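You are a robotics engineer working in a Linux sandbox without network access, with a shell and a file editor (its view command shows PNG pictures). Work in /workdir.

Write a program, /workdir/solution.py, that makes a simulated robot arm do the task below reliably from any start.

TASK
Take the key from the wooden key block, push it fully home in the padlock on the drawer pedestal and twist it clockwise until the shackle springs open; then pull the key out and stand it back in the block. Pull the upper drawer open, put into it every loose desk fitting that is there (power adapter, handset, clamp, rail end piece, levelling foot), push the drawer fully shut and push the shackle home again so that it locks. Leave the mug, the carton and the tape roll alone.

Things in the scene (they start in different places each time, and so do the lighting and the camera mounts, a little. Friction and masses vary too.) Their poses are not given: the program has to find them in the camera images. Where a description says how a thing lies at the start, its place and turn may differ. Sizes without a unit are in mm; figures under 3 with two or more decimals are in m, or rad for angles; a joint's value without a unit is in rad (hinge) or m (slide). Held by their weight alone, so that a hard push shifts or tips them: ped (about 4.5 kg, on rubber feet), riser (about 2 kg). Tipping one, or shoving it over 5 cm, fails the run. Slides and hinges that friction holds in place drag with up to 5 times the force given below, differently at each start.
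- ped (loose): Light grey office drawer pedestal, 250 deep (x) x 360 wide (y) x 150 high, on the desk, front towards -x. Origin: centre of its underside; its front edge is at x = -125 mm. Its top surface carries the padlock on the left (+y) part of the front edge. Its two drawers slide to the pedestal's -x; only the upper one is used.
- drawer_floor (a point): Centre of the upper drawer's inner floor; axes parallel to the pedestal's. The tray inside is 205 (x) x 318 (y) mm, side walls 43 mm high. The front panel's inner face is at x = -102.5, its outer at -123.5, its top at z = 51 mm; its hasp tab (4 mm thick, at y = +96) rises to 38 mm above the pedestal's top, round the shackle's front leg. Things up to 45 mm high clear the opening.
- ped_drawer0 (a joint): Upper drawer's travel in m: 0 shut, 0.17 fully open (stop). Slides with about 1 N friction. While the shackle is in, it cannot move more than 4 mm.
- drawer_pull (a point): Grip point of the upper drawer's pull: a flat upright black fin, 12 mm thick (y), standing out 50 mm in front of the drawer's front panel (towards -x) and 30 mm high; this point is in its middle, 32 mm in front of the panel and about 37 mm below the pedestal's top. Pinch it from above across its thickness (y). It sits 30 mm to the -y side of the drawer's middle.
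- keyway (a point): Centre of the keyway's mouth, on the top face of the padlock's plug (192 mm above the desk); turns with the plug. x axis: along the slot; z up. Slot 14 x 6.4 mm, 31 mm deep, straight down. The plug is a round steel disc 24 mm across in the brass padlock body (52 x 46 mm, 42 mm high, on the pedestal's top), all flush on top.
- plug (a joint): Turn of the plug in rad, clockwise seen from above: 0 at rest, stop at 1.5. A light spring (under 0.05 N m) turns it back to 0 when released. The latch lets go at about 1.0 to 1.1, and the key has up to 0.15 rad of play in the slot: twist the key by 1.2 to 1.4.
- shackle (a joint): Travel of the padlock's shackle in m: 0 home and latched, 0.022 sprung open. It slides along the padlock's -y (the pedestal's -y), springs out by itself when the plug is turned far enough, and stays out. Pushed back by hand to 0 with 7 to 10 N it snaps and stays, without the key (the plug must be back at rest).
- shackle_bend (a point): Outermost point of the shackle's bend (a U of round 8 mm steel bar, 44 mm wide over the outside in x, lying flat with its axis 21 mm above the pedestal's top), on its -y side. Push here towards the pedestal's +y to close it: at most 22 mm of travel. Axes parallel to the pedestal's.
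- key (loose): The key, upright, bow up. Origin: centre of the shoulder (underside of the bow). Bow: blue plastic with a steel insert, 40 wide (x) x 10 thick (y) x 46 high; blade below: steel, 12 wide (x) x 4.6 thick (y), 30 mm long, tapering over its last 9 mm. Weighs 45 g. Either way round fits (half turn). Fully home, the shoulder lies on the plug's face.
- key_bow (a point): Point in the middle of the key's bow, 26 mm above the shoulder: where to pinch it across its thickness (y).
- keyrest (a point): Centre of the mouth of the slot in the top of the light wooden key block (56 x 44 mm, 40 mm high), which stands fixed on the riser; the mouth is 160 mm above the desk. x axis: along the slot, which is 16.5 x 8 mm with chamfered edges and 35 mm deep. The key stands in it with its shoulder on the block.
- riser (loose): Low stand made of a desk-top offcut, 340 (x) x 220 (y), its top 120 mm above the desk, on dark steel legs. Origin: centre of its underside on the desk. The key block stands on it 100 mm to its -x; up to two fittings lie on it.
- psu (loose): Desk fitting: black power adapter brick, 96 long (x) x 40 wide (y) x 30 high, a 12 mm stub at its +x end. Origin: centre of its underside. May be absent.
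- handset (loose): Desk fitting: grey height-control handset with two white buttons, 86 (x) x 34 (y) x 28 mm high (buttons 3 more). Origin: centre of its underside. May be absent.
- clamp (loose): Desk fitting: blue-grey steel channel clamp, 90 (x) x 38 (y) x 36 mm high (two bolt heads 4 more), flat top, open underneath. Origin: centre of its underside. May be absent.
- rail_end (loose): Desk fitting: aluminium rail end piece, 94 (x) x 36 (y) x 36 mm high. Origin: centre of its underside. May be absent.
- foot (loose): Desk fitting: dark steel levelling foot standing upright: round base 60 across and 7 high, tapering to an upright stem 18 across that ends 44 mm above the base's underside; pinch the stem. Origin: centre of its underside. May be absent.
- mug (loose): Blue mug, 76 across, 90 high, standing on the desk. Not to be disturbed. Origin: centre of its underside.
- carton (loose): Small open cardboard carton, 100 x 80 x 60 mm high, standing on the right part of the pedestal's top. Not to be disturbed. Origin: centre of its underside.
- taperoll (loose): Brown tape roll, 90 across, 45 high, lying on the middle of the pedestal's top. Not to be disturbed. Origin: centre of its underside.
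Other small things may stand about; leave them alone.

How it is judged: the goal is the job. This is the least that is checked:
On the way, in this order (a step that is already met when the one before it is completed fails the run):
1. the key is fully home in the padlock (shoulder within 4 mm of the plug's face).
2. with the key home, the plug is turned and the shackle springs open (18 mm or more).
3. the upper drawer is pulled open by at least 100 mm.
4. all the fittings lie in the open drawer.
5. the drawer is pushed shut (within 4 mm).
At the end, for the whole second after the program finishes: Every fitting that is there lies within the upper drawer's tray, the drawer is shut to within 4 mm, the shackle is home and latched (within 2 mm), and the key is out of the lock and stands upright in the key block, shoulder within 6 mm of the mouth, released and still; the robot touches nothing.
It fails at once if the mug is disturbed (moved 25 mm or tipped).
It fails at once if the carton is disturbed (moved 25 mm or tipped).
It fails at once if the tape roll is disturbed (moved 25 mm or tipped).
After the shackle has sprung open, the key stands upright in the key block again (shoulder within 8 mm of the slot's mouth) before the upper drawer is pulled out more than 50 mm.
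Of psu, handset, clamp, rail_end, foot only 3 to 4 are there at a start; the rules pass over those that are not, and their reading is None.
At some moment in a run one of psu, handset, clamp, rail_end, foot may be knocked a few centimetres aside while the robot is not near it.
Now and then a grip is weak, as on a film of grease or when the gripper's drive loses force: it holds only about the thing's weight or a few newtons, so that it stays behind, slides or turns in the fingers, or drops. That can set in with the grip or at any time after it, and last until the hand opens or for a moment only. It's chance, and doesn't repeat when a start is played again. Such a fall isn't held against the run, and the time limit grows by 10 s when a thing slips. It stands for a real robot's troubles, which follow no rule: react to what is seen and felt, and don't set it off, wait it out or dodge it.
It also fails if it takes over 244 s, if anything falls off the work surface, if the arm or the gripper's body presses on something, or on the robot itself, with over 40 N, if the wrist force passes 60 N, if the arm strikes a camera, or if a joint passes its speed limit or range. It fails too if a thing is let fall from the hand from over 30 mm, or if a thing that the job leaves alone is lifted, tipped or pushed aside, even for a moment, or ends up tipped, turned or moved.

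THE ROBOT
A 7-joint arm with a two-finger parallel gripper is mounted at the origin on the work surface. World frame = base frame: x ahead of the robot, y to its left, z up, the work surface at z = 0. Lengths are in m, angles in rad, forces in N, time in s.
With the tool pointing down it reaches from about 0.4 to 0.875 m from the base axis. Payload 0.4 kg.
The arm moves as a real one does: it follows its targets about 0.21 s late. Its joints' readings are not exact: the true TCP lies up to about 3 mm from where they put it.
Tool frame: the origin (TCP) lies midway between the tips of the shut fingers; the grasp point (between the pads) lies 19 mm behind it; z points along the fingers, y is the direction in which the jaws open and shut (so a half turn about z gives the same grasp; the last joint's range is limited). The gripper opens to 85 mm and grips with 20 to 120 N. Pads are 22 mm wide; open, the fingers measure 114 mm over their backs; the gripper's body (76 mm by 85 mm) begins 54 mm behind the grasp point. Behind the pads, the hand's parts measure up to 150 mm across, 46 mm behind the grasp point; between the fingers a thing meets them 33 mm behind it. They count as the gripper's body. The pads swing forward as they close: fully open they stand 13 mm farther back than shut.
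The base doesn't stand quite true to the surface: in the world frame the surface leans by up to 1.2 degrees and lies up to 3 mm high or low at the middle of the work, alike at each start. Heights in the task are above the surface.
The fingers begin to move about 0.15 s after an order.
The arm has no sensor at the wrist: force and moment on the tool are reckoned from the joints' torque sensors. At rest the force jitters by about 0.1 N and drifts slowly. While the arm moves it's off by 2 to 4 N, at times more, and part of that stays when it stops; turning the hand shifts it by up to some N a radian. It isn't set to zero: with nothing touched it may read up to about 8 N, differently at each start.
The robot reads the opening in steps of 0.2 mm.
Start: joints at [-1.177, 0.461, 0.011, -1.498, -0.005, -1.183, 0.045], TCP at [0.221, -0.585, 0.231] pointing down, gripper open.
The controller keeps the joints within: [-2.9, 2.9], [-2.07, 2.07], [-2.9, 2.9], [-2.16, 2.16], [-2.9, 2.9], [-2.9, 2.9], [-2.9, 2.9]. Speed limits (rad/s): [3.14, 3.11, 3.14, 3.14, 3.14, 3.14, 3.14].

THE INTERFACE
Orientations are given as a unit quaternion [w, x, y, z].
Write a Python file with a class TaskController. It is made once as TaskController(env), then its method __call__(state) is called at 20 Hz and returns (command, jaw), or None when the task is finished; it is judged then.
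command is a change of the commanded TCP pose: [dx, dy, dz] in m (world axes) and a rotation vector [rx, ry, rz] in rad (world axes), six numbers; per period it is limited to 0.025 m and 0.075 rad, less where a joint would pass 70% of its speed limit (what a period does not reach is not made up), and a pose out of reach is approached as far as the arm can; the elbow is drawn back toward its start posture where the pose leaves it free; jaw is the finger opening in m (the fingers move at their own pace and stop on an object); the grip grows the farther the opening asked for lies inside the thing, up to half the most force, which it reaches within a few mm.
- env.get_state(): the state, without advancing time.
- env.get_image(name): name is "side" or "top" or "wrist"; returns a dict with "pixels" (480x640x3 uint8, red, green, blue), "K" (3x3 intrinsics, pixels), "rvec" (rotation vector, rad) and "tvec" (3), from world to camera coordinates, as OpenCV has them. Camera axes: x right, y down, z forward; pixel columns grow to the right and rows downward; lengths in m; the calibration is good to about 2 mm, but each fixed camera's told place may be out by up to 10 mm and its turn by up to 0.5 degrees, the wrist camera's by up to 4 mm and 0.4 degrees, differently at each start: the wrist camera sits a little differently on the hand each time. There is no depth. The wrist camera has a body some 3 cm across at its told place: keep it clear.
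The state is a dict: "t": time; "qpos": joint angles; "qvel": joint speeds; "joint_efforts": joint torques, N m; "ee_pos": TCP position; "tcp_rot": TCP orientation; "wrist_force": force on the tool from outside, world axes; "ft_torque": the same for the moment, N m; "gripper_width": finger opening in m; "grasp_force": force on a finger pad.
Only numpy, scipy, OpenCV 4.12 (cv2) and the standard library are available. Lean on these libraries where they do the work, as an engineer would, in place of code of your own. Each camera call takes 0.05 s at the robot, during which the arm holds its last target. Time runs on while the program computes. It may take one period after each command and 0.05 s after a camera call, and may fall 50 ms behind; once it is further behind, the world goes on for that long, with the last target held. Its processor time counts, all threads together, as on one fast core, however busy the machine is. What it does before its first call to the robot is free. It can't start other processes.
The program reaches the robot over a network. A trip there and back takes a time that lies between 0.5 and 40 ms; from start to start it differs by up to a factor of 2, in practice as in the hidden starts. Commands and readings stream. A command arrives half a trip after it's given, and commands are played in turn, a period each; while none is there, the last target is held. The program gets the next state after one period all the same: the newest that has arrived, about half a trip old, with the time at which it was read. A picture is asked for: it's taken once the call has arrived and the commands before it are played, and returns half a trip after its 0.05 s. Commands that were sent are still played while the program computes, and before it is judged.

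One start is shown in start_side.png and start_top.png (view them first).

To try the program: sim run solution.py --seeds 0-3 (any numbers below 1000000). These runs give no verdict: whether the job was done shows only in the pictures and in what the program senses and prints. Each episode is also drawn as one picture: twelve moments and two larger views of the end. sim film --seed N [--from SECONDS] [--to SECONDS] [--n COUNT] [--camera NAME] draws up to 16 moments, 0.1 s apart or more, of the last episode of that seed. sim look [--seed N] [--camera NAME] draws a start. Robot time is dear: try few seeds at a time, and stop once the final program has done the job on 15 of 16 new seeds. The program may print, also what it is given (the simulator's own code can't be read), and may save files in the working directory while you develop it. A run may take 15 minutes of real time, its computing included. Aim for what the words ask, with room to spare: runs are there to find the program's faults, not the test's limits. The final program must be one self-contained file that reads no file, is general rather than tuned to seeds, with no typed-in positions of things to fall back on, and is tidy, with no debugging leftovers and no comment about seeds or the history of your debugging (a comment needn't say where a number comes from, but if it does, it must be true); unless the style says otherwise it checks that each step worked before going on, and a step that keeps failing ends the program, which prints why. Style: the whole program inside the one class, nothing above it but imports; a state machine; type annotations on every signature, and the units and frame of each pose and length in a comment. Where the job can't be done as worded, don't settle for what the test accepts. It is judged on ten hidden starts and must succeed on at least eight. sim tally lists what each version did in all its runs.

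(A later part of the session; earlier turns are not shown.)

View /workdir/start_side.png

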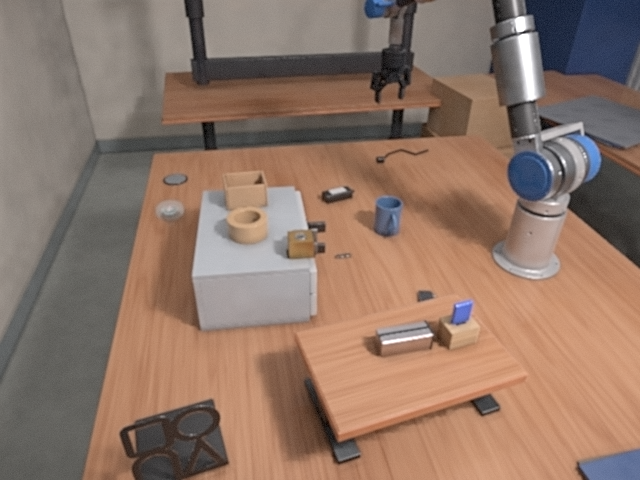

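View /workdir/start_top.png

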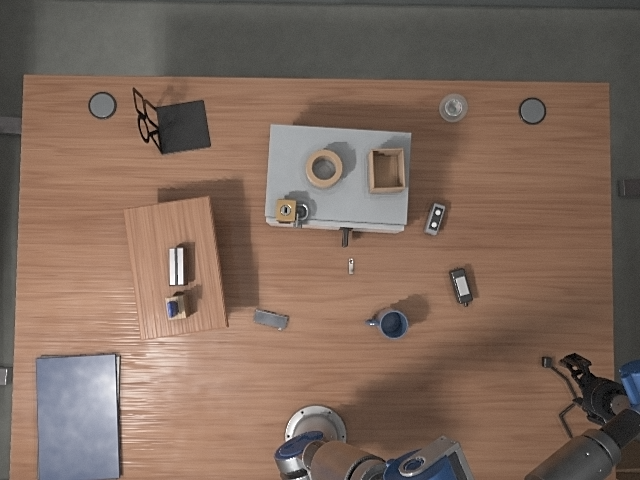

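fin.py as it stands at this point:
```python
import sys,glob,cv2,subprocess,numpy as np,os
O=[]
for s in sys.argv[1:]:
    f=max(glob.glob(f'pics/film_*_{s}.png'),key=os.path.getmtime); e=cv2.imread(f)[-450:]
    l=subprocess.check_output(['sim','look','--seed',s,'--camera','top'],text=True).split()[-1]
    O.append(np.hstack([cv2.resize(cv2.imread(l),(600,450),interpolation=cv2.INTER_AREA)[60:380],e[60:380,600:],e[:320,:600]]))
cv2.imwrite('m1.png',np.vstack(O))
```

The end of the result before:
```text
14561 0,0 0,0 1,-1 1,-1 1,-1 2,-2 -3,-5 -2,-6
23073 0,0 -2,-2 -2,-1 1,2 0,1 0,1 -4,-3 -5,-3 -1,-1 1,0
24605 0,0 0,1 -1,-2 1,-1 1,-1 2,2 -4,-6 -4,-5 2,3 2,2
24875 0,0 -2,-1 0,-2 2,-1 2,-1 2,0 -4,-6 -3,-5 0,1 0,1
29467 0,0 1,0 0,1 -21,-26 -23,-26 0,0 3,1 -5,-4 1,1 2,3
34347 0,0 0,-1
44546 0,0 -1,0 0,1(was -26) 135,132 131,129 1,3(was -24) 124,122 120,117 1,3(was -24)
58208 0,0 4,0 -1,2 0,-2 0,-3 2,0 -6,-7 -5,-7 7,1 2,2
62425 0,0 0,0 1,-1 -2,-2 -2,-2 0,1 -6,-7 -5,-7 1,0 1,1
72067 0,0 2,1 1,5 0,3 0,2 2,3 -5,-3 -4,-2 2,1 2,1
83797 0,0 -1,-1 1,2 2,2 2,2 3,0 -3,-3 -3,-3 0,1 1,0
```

```bash
cd /workdir && awk 'length>120{print FNR}' solution.py; md5sum solution.py; sim run solution.py --seeds 400-403 | grep -vE "drawn|printed"; sim tally | tail -1; python3 fin.py 400 401 402 403
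```

View /workdir/m1.png

```text
32dcbbb27c372879ed41504d3cfda614  solution.py
seed 400: ran (138.53 s, 4.38 s of it while the program computed)
  peaks (forces smoothed over 0.04 s; joint_speed as a share of its limit): {'wrist_N': 27.8, 'joint_speed': 0.35}
    Trying again: the rail_end slipped away.
    Done: fittings stowed, drawer shut and locked, key in its block.
seed 401: ran (131.01 s, 4.34 s of it while the program computed)
  peaks (forces smoothed over 0.04 s; joint_speed as a share of its limit): {'wrist_N': 21.82, 'joint_speed': 0.35}
    Done: fittings stowed, drawer shut and locked, key in its block.
seed 402: ran (145.16 s, 4.76 s of it while the program computed)
  peaks (forces smoothed over 0.04 s; joint_speed as a share of its limit): {'wrist_N': 25.83, 'joint_speed': 0.35}
    Trying again: the key slipped away.
    Done: fittings stowed, drawer shut and locked, key in its block.
seed 403: ran (125.82 s, 4.23 s of it while the program computed)
  peaks (forces smoothed over 0.04 s; joint_speed as a share of its limit): {'wrist_N': 24.9, 'joint_speed': 0.34}
    Done: fittings stowed, drawer shut and locked, key in its block.
4 run
version 18, solution.py as it stands: 4 runs, on seeds 400-403; peak wrist force 28 N, highest fall 0 mm, largest shift of a thing to be left alone 0 mm
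```

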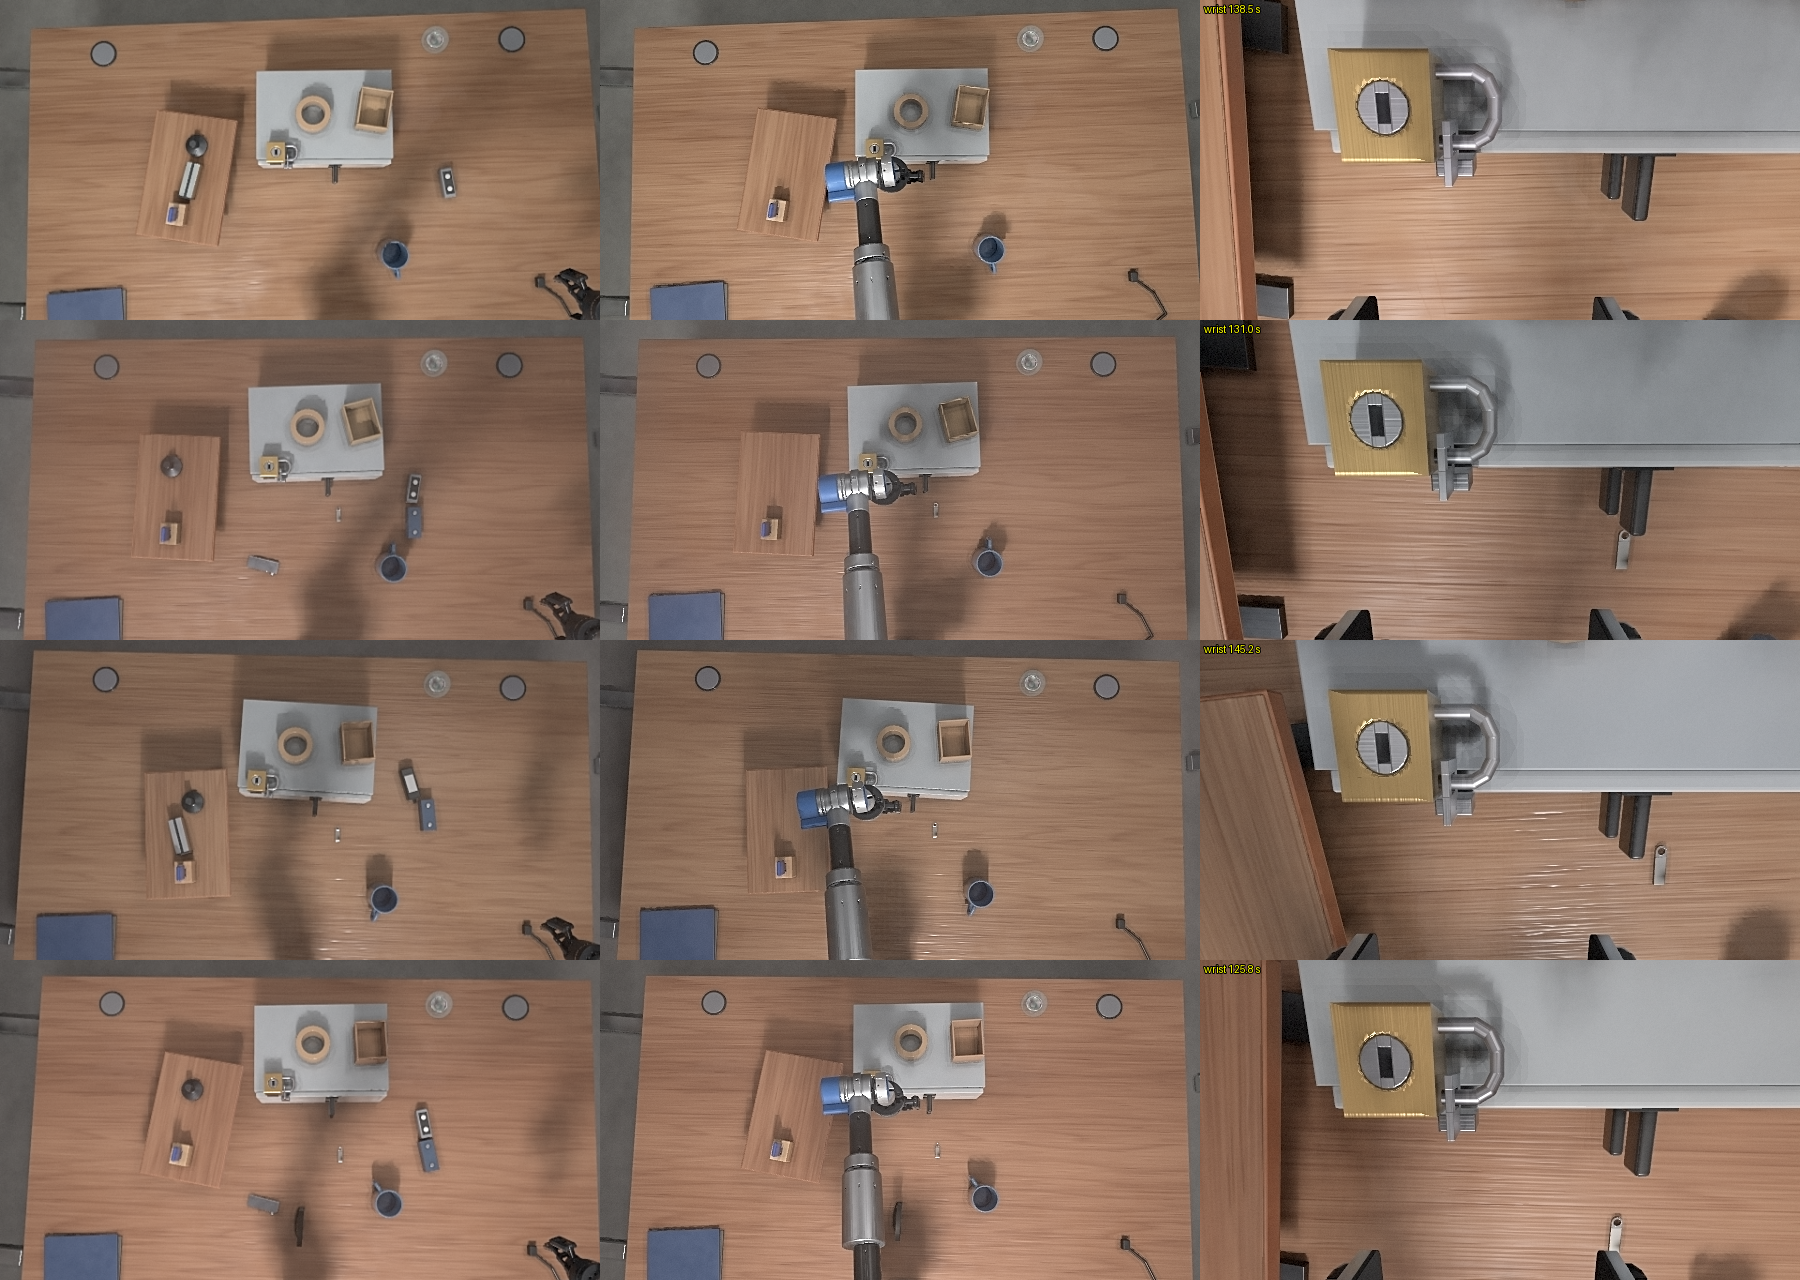

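```bash
cd /workdir && sim run solution.py --seeds 404-407 | grep -vE "drawn|printed"; sim tally | tail -1; python3 fin.py 404 405 406 407
```

View /workdir/m1.png

```text
seed 404: ran (126.92 s, 4.0 s of it while the program computed)
  peaks (forces smoothed over 0.04 s; joint_speed as a share of its limit): {'wrist_N': 27.19, 'joint_speed': 0.33}
    Done: fittings stowed, drawer shut and locked, key in its block.
seed 405: ran (143.47 s, 5.42 s of it while the program computed)
  peaks (forces smoothed over 0.04 s; joint_speed as a share of its limit): {'wrist_N': 24.96, 'joint_speed': 0.34}
    Done: fittings stowed, drawer shut and locked, key in its block.
seed 406: ran (124.53 s, 4.07 s of it while the program computed)
  peaks (forces smoothed over 0.04 s; joint_speed as a share of its limit): {'wrist_N': 25.93, 'joint_speed': 0.34}
    Done: fittings stowed, drawer shut and locked, key in its block.
seed 407: ran (133.82 s, 4.8 s of it while the program computed)
  peaks (forces smoothed over 0.04 s; joint_speed as a share of its limit): {'wrist_N': 24.76, 'joint_speed': 0.34}
    Trying again: the handset slipped away.
    Done: fittings stowed, drawer shut and locked, key in its block.
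4 run
version 18, solution.py as it stands: 8 runs, on seeds 400-407; peak wrist force 28 N, highest fall 0 mm, largest shift of a thing to be left alone 0 mm
```

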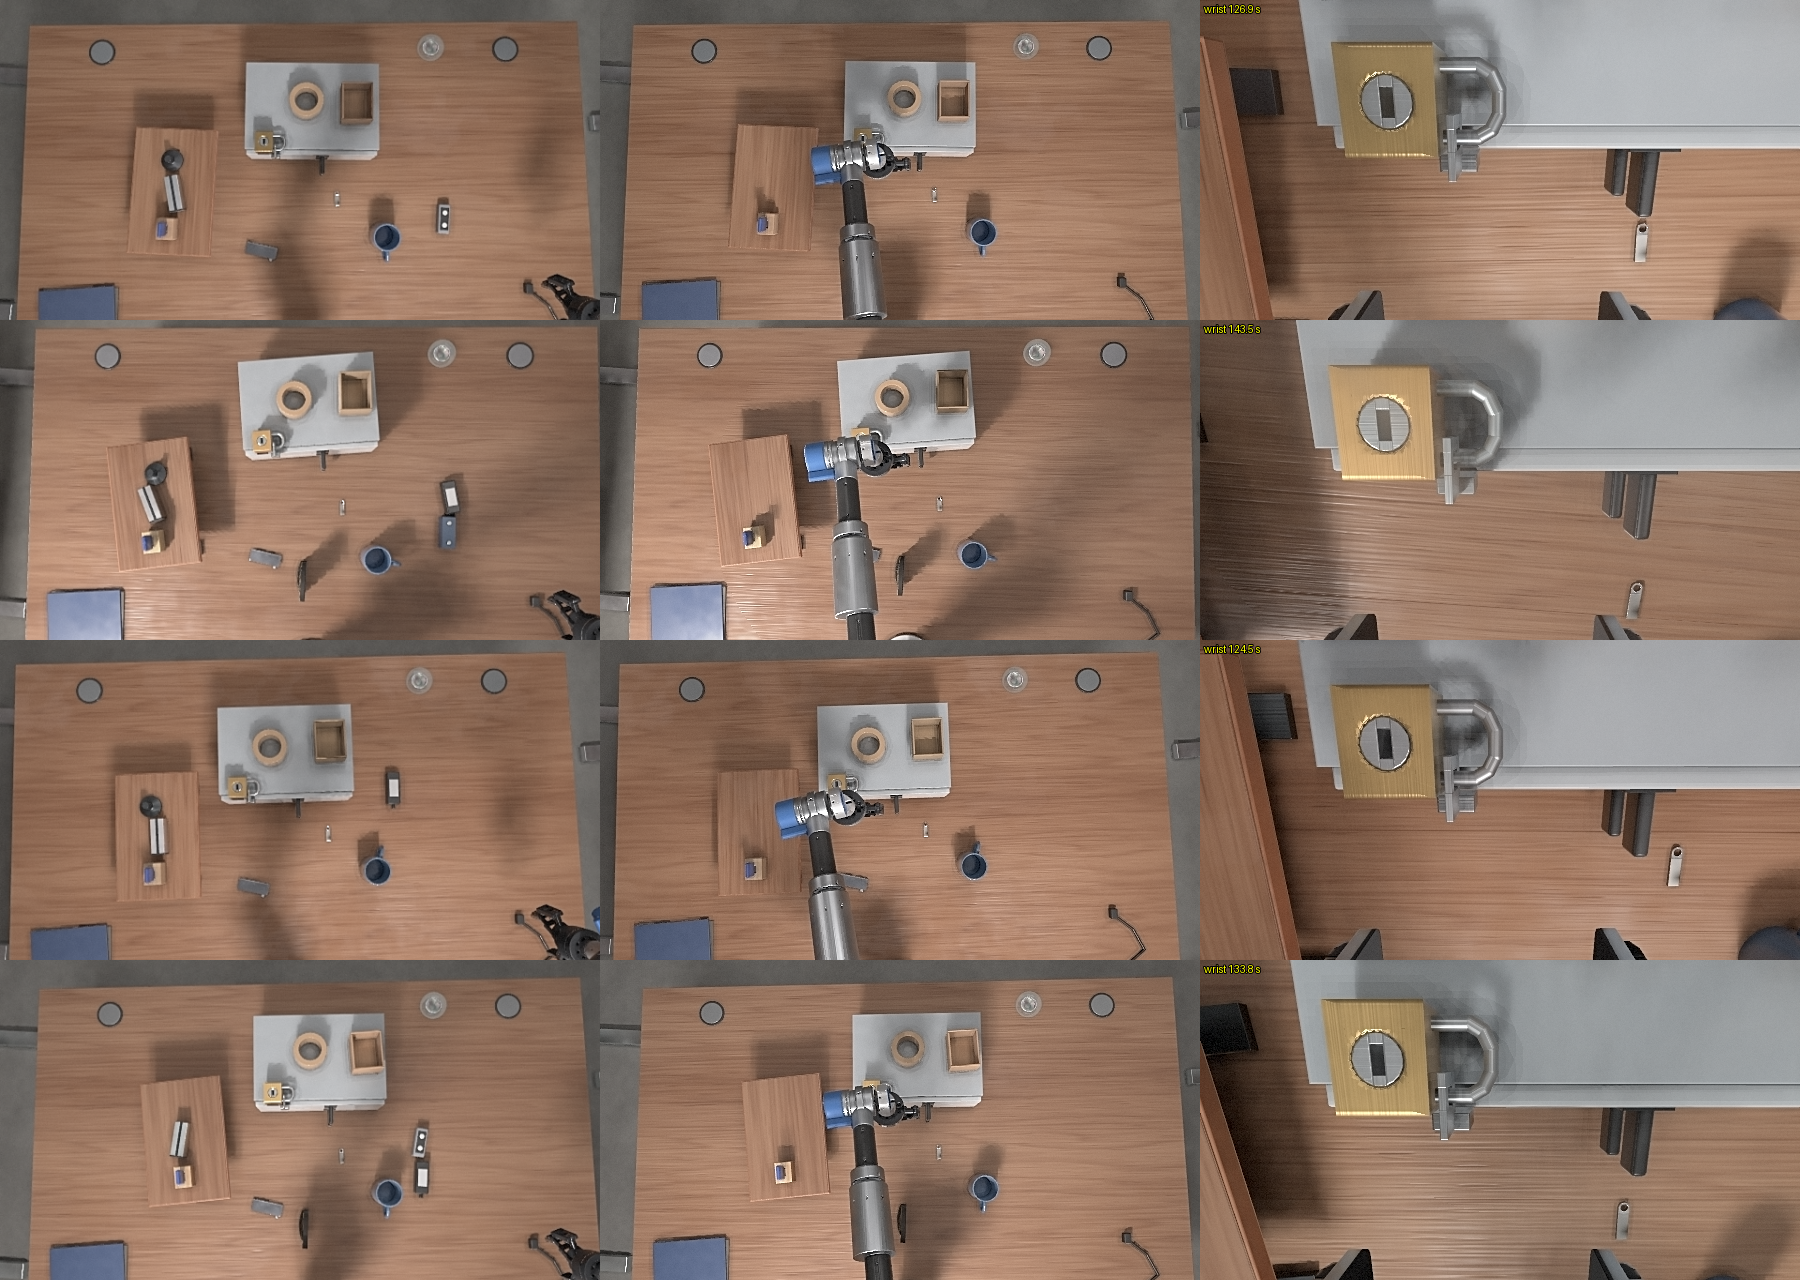

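```bash
cd /workdir && sim run solution.py --seeds 408-411 | grep -vE "drawn|printed"; sim tally | tail -1; python3 fin.py 408 409 410 411
```

View /workdir/m1.png

```text
seed 408: ran (149.26 s, 4.09 s of it while the program computed)
  peaks (forces smoothed over 0.04 s; joint_speed as a share of its limit): {'wrist_N': 25.08, 'joint_speed': 0.35}
    Trying again: the key slipped away.
    Trying again: the key moved in the fingers.
    Done: fittings stowed, drawer shut and locked, key in its block.
seed 409: ran (127.82 s, 4.24 s of it while the program computed)
  peaks (forces smoothed over 0.04 s; joint_speed as a share of its limit): {'wrist_N': 25.13, 'joint_speed': 0.35}
    Done: fittings stowed, drawer shut and locked, key in its block.
seed 410: ran (156.19 s, 4.3 s of it while the program computed)
  peaks (forces smoothed over 0.04 s; joint_speed as a share of its limit): {'wrist_N': 24.18, 'joint_speed': 0.35}
    Trying again: the shackle did not spring open.
    Done: fittings stowed, drawer shut and locked, key in its block.
seed 411: ran (129.3 s, 4.66 s of it while the program computed)
  peaks (forces smoothed over 0.04 s; joint_speed as a share of its limit): {'wrist_N': 26.38, 'joint_speed': 0.37}
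    Done: fittings stowed, drawer shut and locked, key in its block.
4 run
version 18, solution.py as it stands: 12 runs, on seeds 400-411; peak wrist force 28 N, highest fall 0 mm, largest shift of a thing to be left alone 0 mm
```

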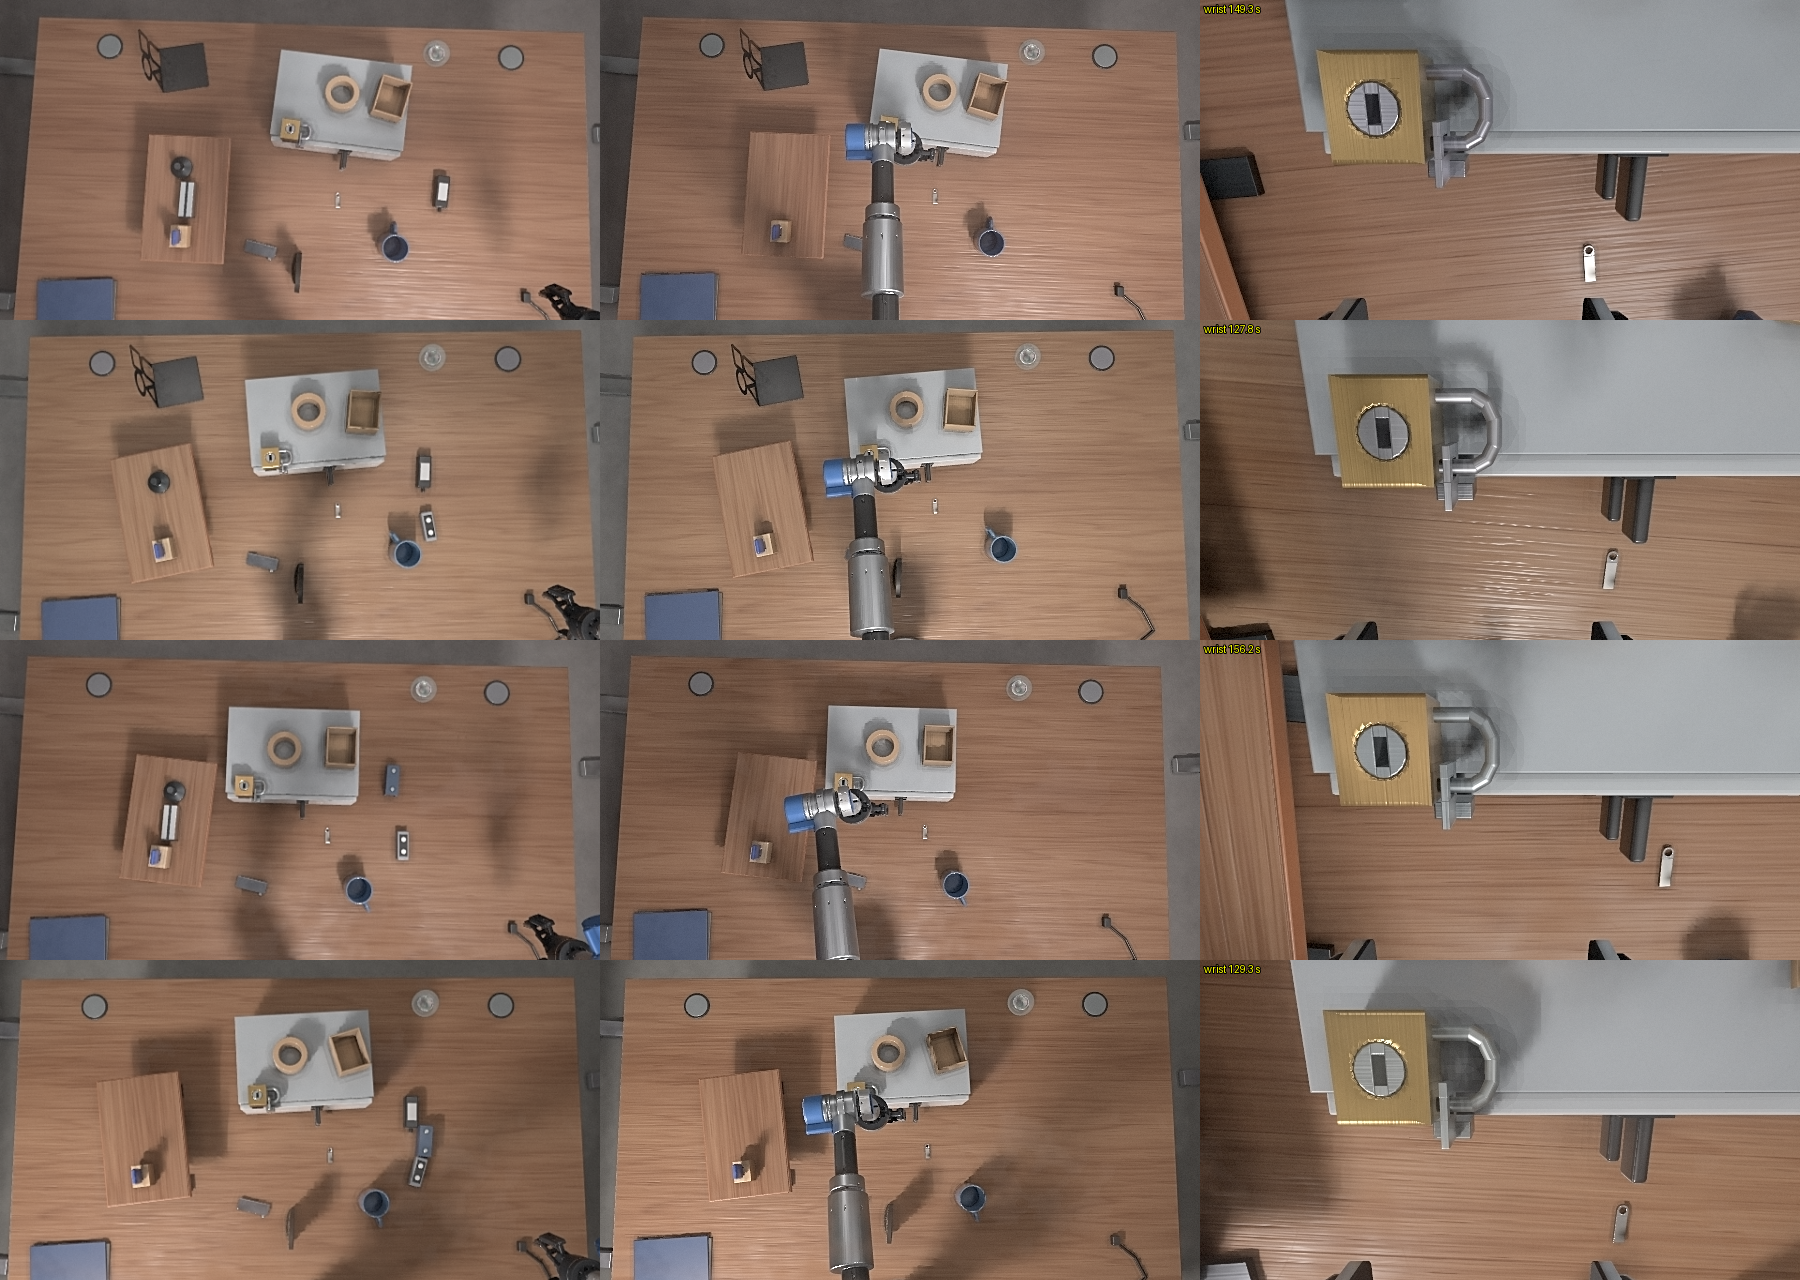

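```bash
cd /workdir && sim run solution.py --seeds 412-415 | grep -vE "drawn|printed"; sim tally; md5sum solution.py; python3 fin.py 412 413 414 415
```

View /workdir/m1.png

```text
seed 412: ran (141.77 s, 4.58 s of it while the program computed)
  peaks (forces smoothed over 0.04 s; joint_speed as a share of its limit): {'wrist_N': 25.39, 'joint_speed': 0.35}
    Done: fittings stowed, drawer shut and locked, key in its block.
seed 413: ran (149.69 s, 4.87 s of it while the program computed)
  peaks (forces smoothed over 0.04 s; joint_speed as a share of its limit): {'wrist_N': 24.94, 'joint_speed': 0.34}
    Trying again: the psu slipped away.
    Done: fittings stowed, drawer shut and locked, key in its block.
seed 414: ran (140.93 s, 4.49 s of it while the program computed)
  peaks (forces smoothed over 0.04 s; joint_speed as a share of its limit): {'wrist_N': 25.08, 'joint_speed': 0.33}
    Done: fittings stowed, drawer shut and locked, key in its block.
seed 415: ran (129.79 s, 5.15 s of it while the program computed)
  peaks (forces smoothed over 0.04 s; joint_speed as a share of its limit): {'wrist_N': 25.52, 'joint_speed': 0.35}
    Trying again: the rail_end is seen too much from the side.
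    Done: fittings stowed, drawer shut and locked, key in its block.
4 run
versions 1-6: 19 runs
version 7, dev.py: 2 runs, on seeds 0,4; peak wrist force 26 N, highest fall 182 mm, largest shift of a thing to be left alone 0 mm
version 8, dev.py: 1 runs, on seeds 4; peak wrist force 26 N, highest fall 78 mm, largest shift of a thing to be left alone 0 mm
version 9, dev.py: 1 runs, on seeds 4; peak wrist force 26 N, highest fall 78 mm, largest shift of a thing to be left alone 0 mm
version 10, dev.py: 1 runs, on seeds 4; peak wrist force 26 N, highest fall 16 mm, largest shift of a thing to be left alone 0 mm
version 11, solution.py: 16 runs, on seeds 100-115; peak wrist force 29 N, highest fall 15 mm, largest shift of a thing to be left alone 8 mm
version 12, dev.py: 2 runs, on seeds 102,111; peak wrist force 32 N, highest fall 0 mm, largest shift of a thing to be left alone 0 mm
version 13, solution.py: 16 runs, on seeds 200-215; peak wrist force 31 N, highest fall 117 mm, largest shift of a thing to be left alone 1 mm
version 14, dev.py: 2 runs, on seeds 209-210; peak wrist force 27 N, highest fall 0 mm, largest shift of a thing to be left alone 0 mm
version 15, dev.py: 2 runs, on seeds 209-210; peak wrist force 26 N, highest fall 0 mm, largest shift of a thing to be left alone 0 mm
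version 16, solution.py: 8 runs, on seeds 300-307; peak wrist force 32 N, highest fall 0 mm, largest shift of a thing to be left alone 0 mm
version 17, dev.py: 1 runs, on seeds 307; peak wrist force 22 N, highest fall 0 mm, largest shift of a thing to be left alone 0 mm
version 18, solution.py as it stands: 16 runs, on seeds 400-415; peak wrist force 28 N, highest fall 0 mm, largest shift of a thing to be left alone 0 mm
32dcbbb27c372879ed41504d3cfda614  solution.py
```

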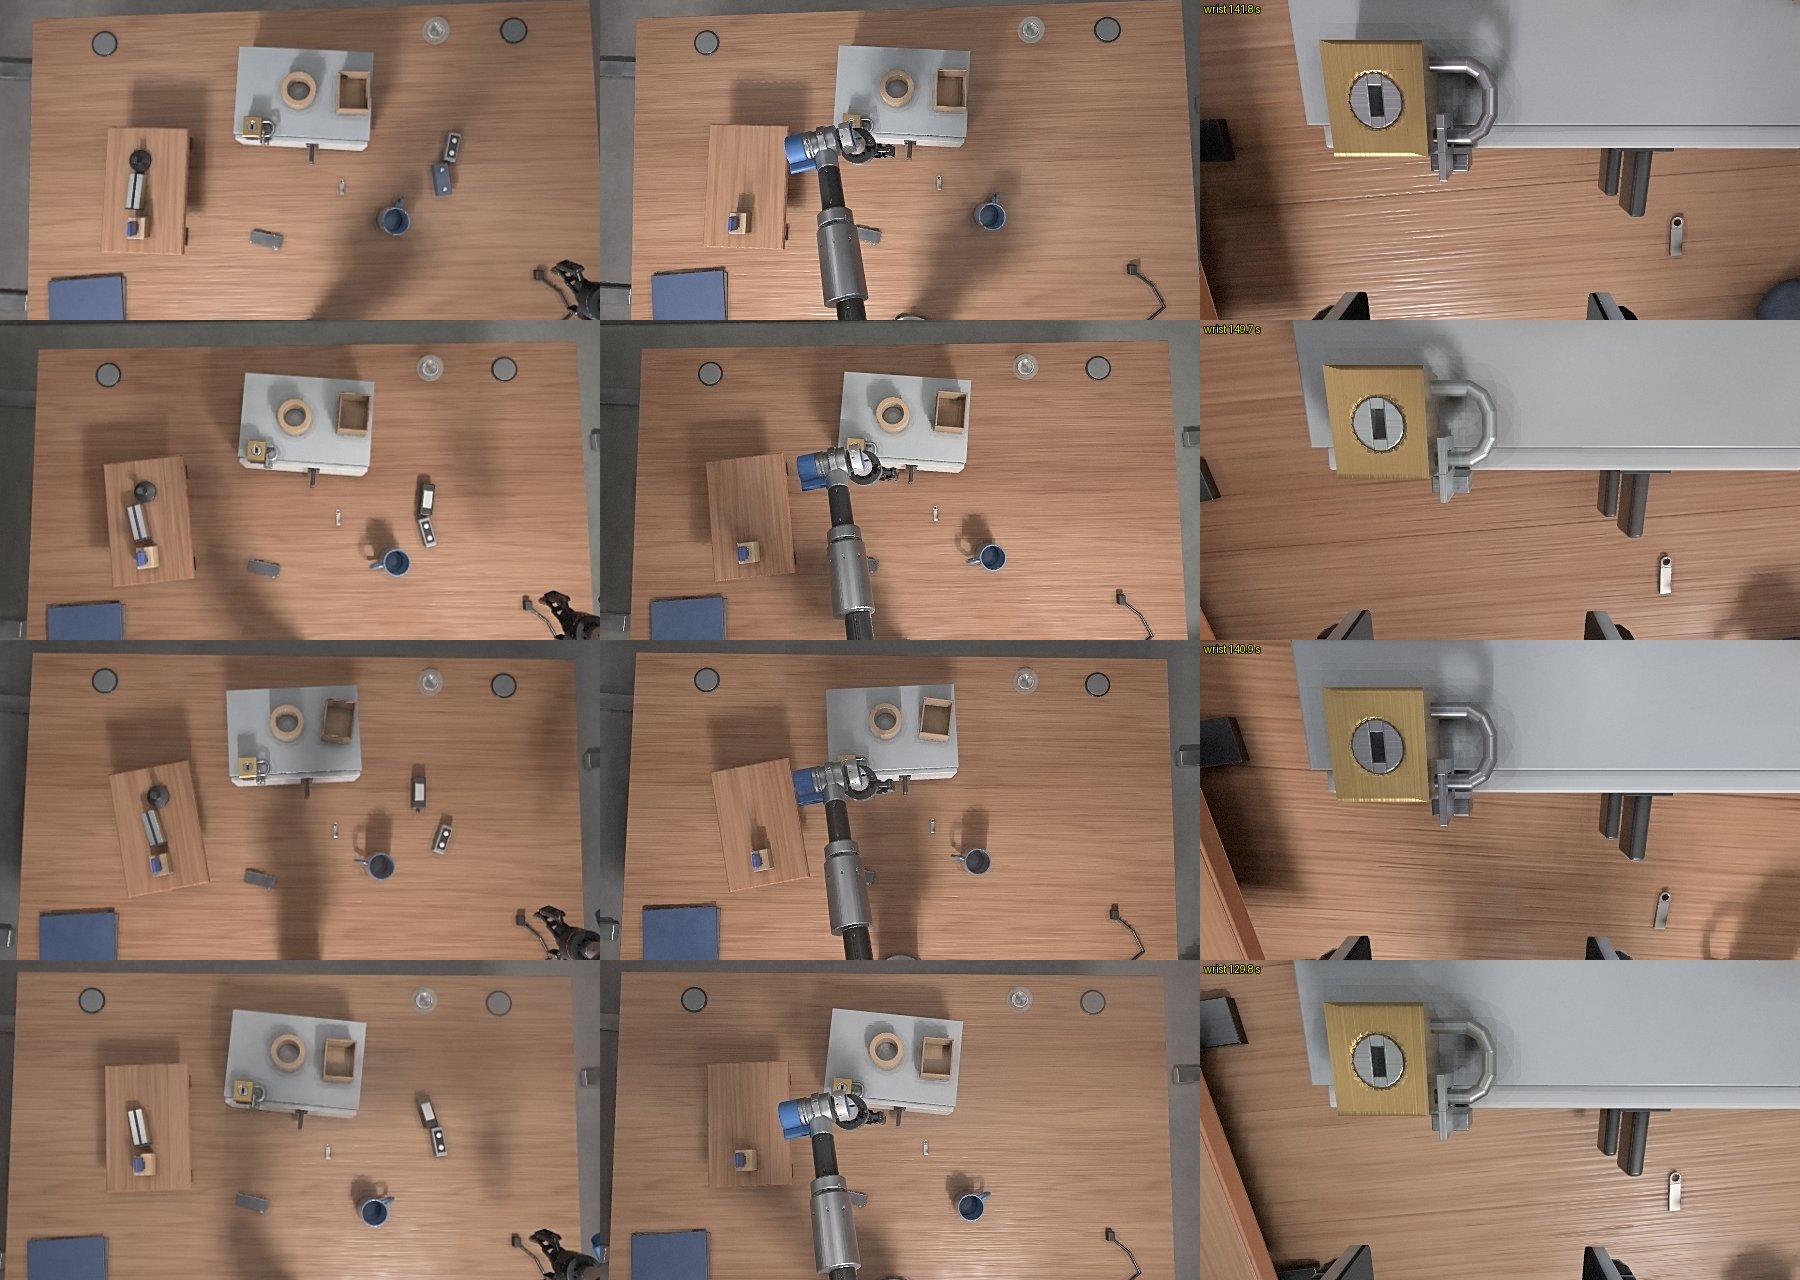

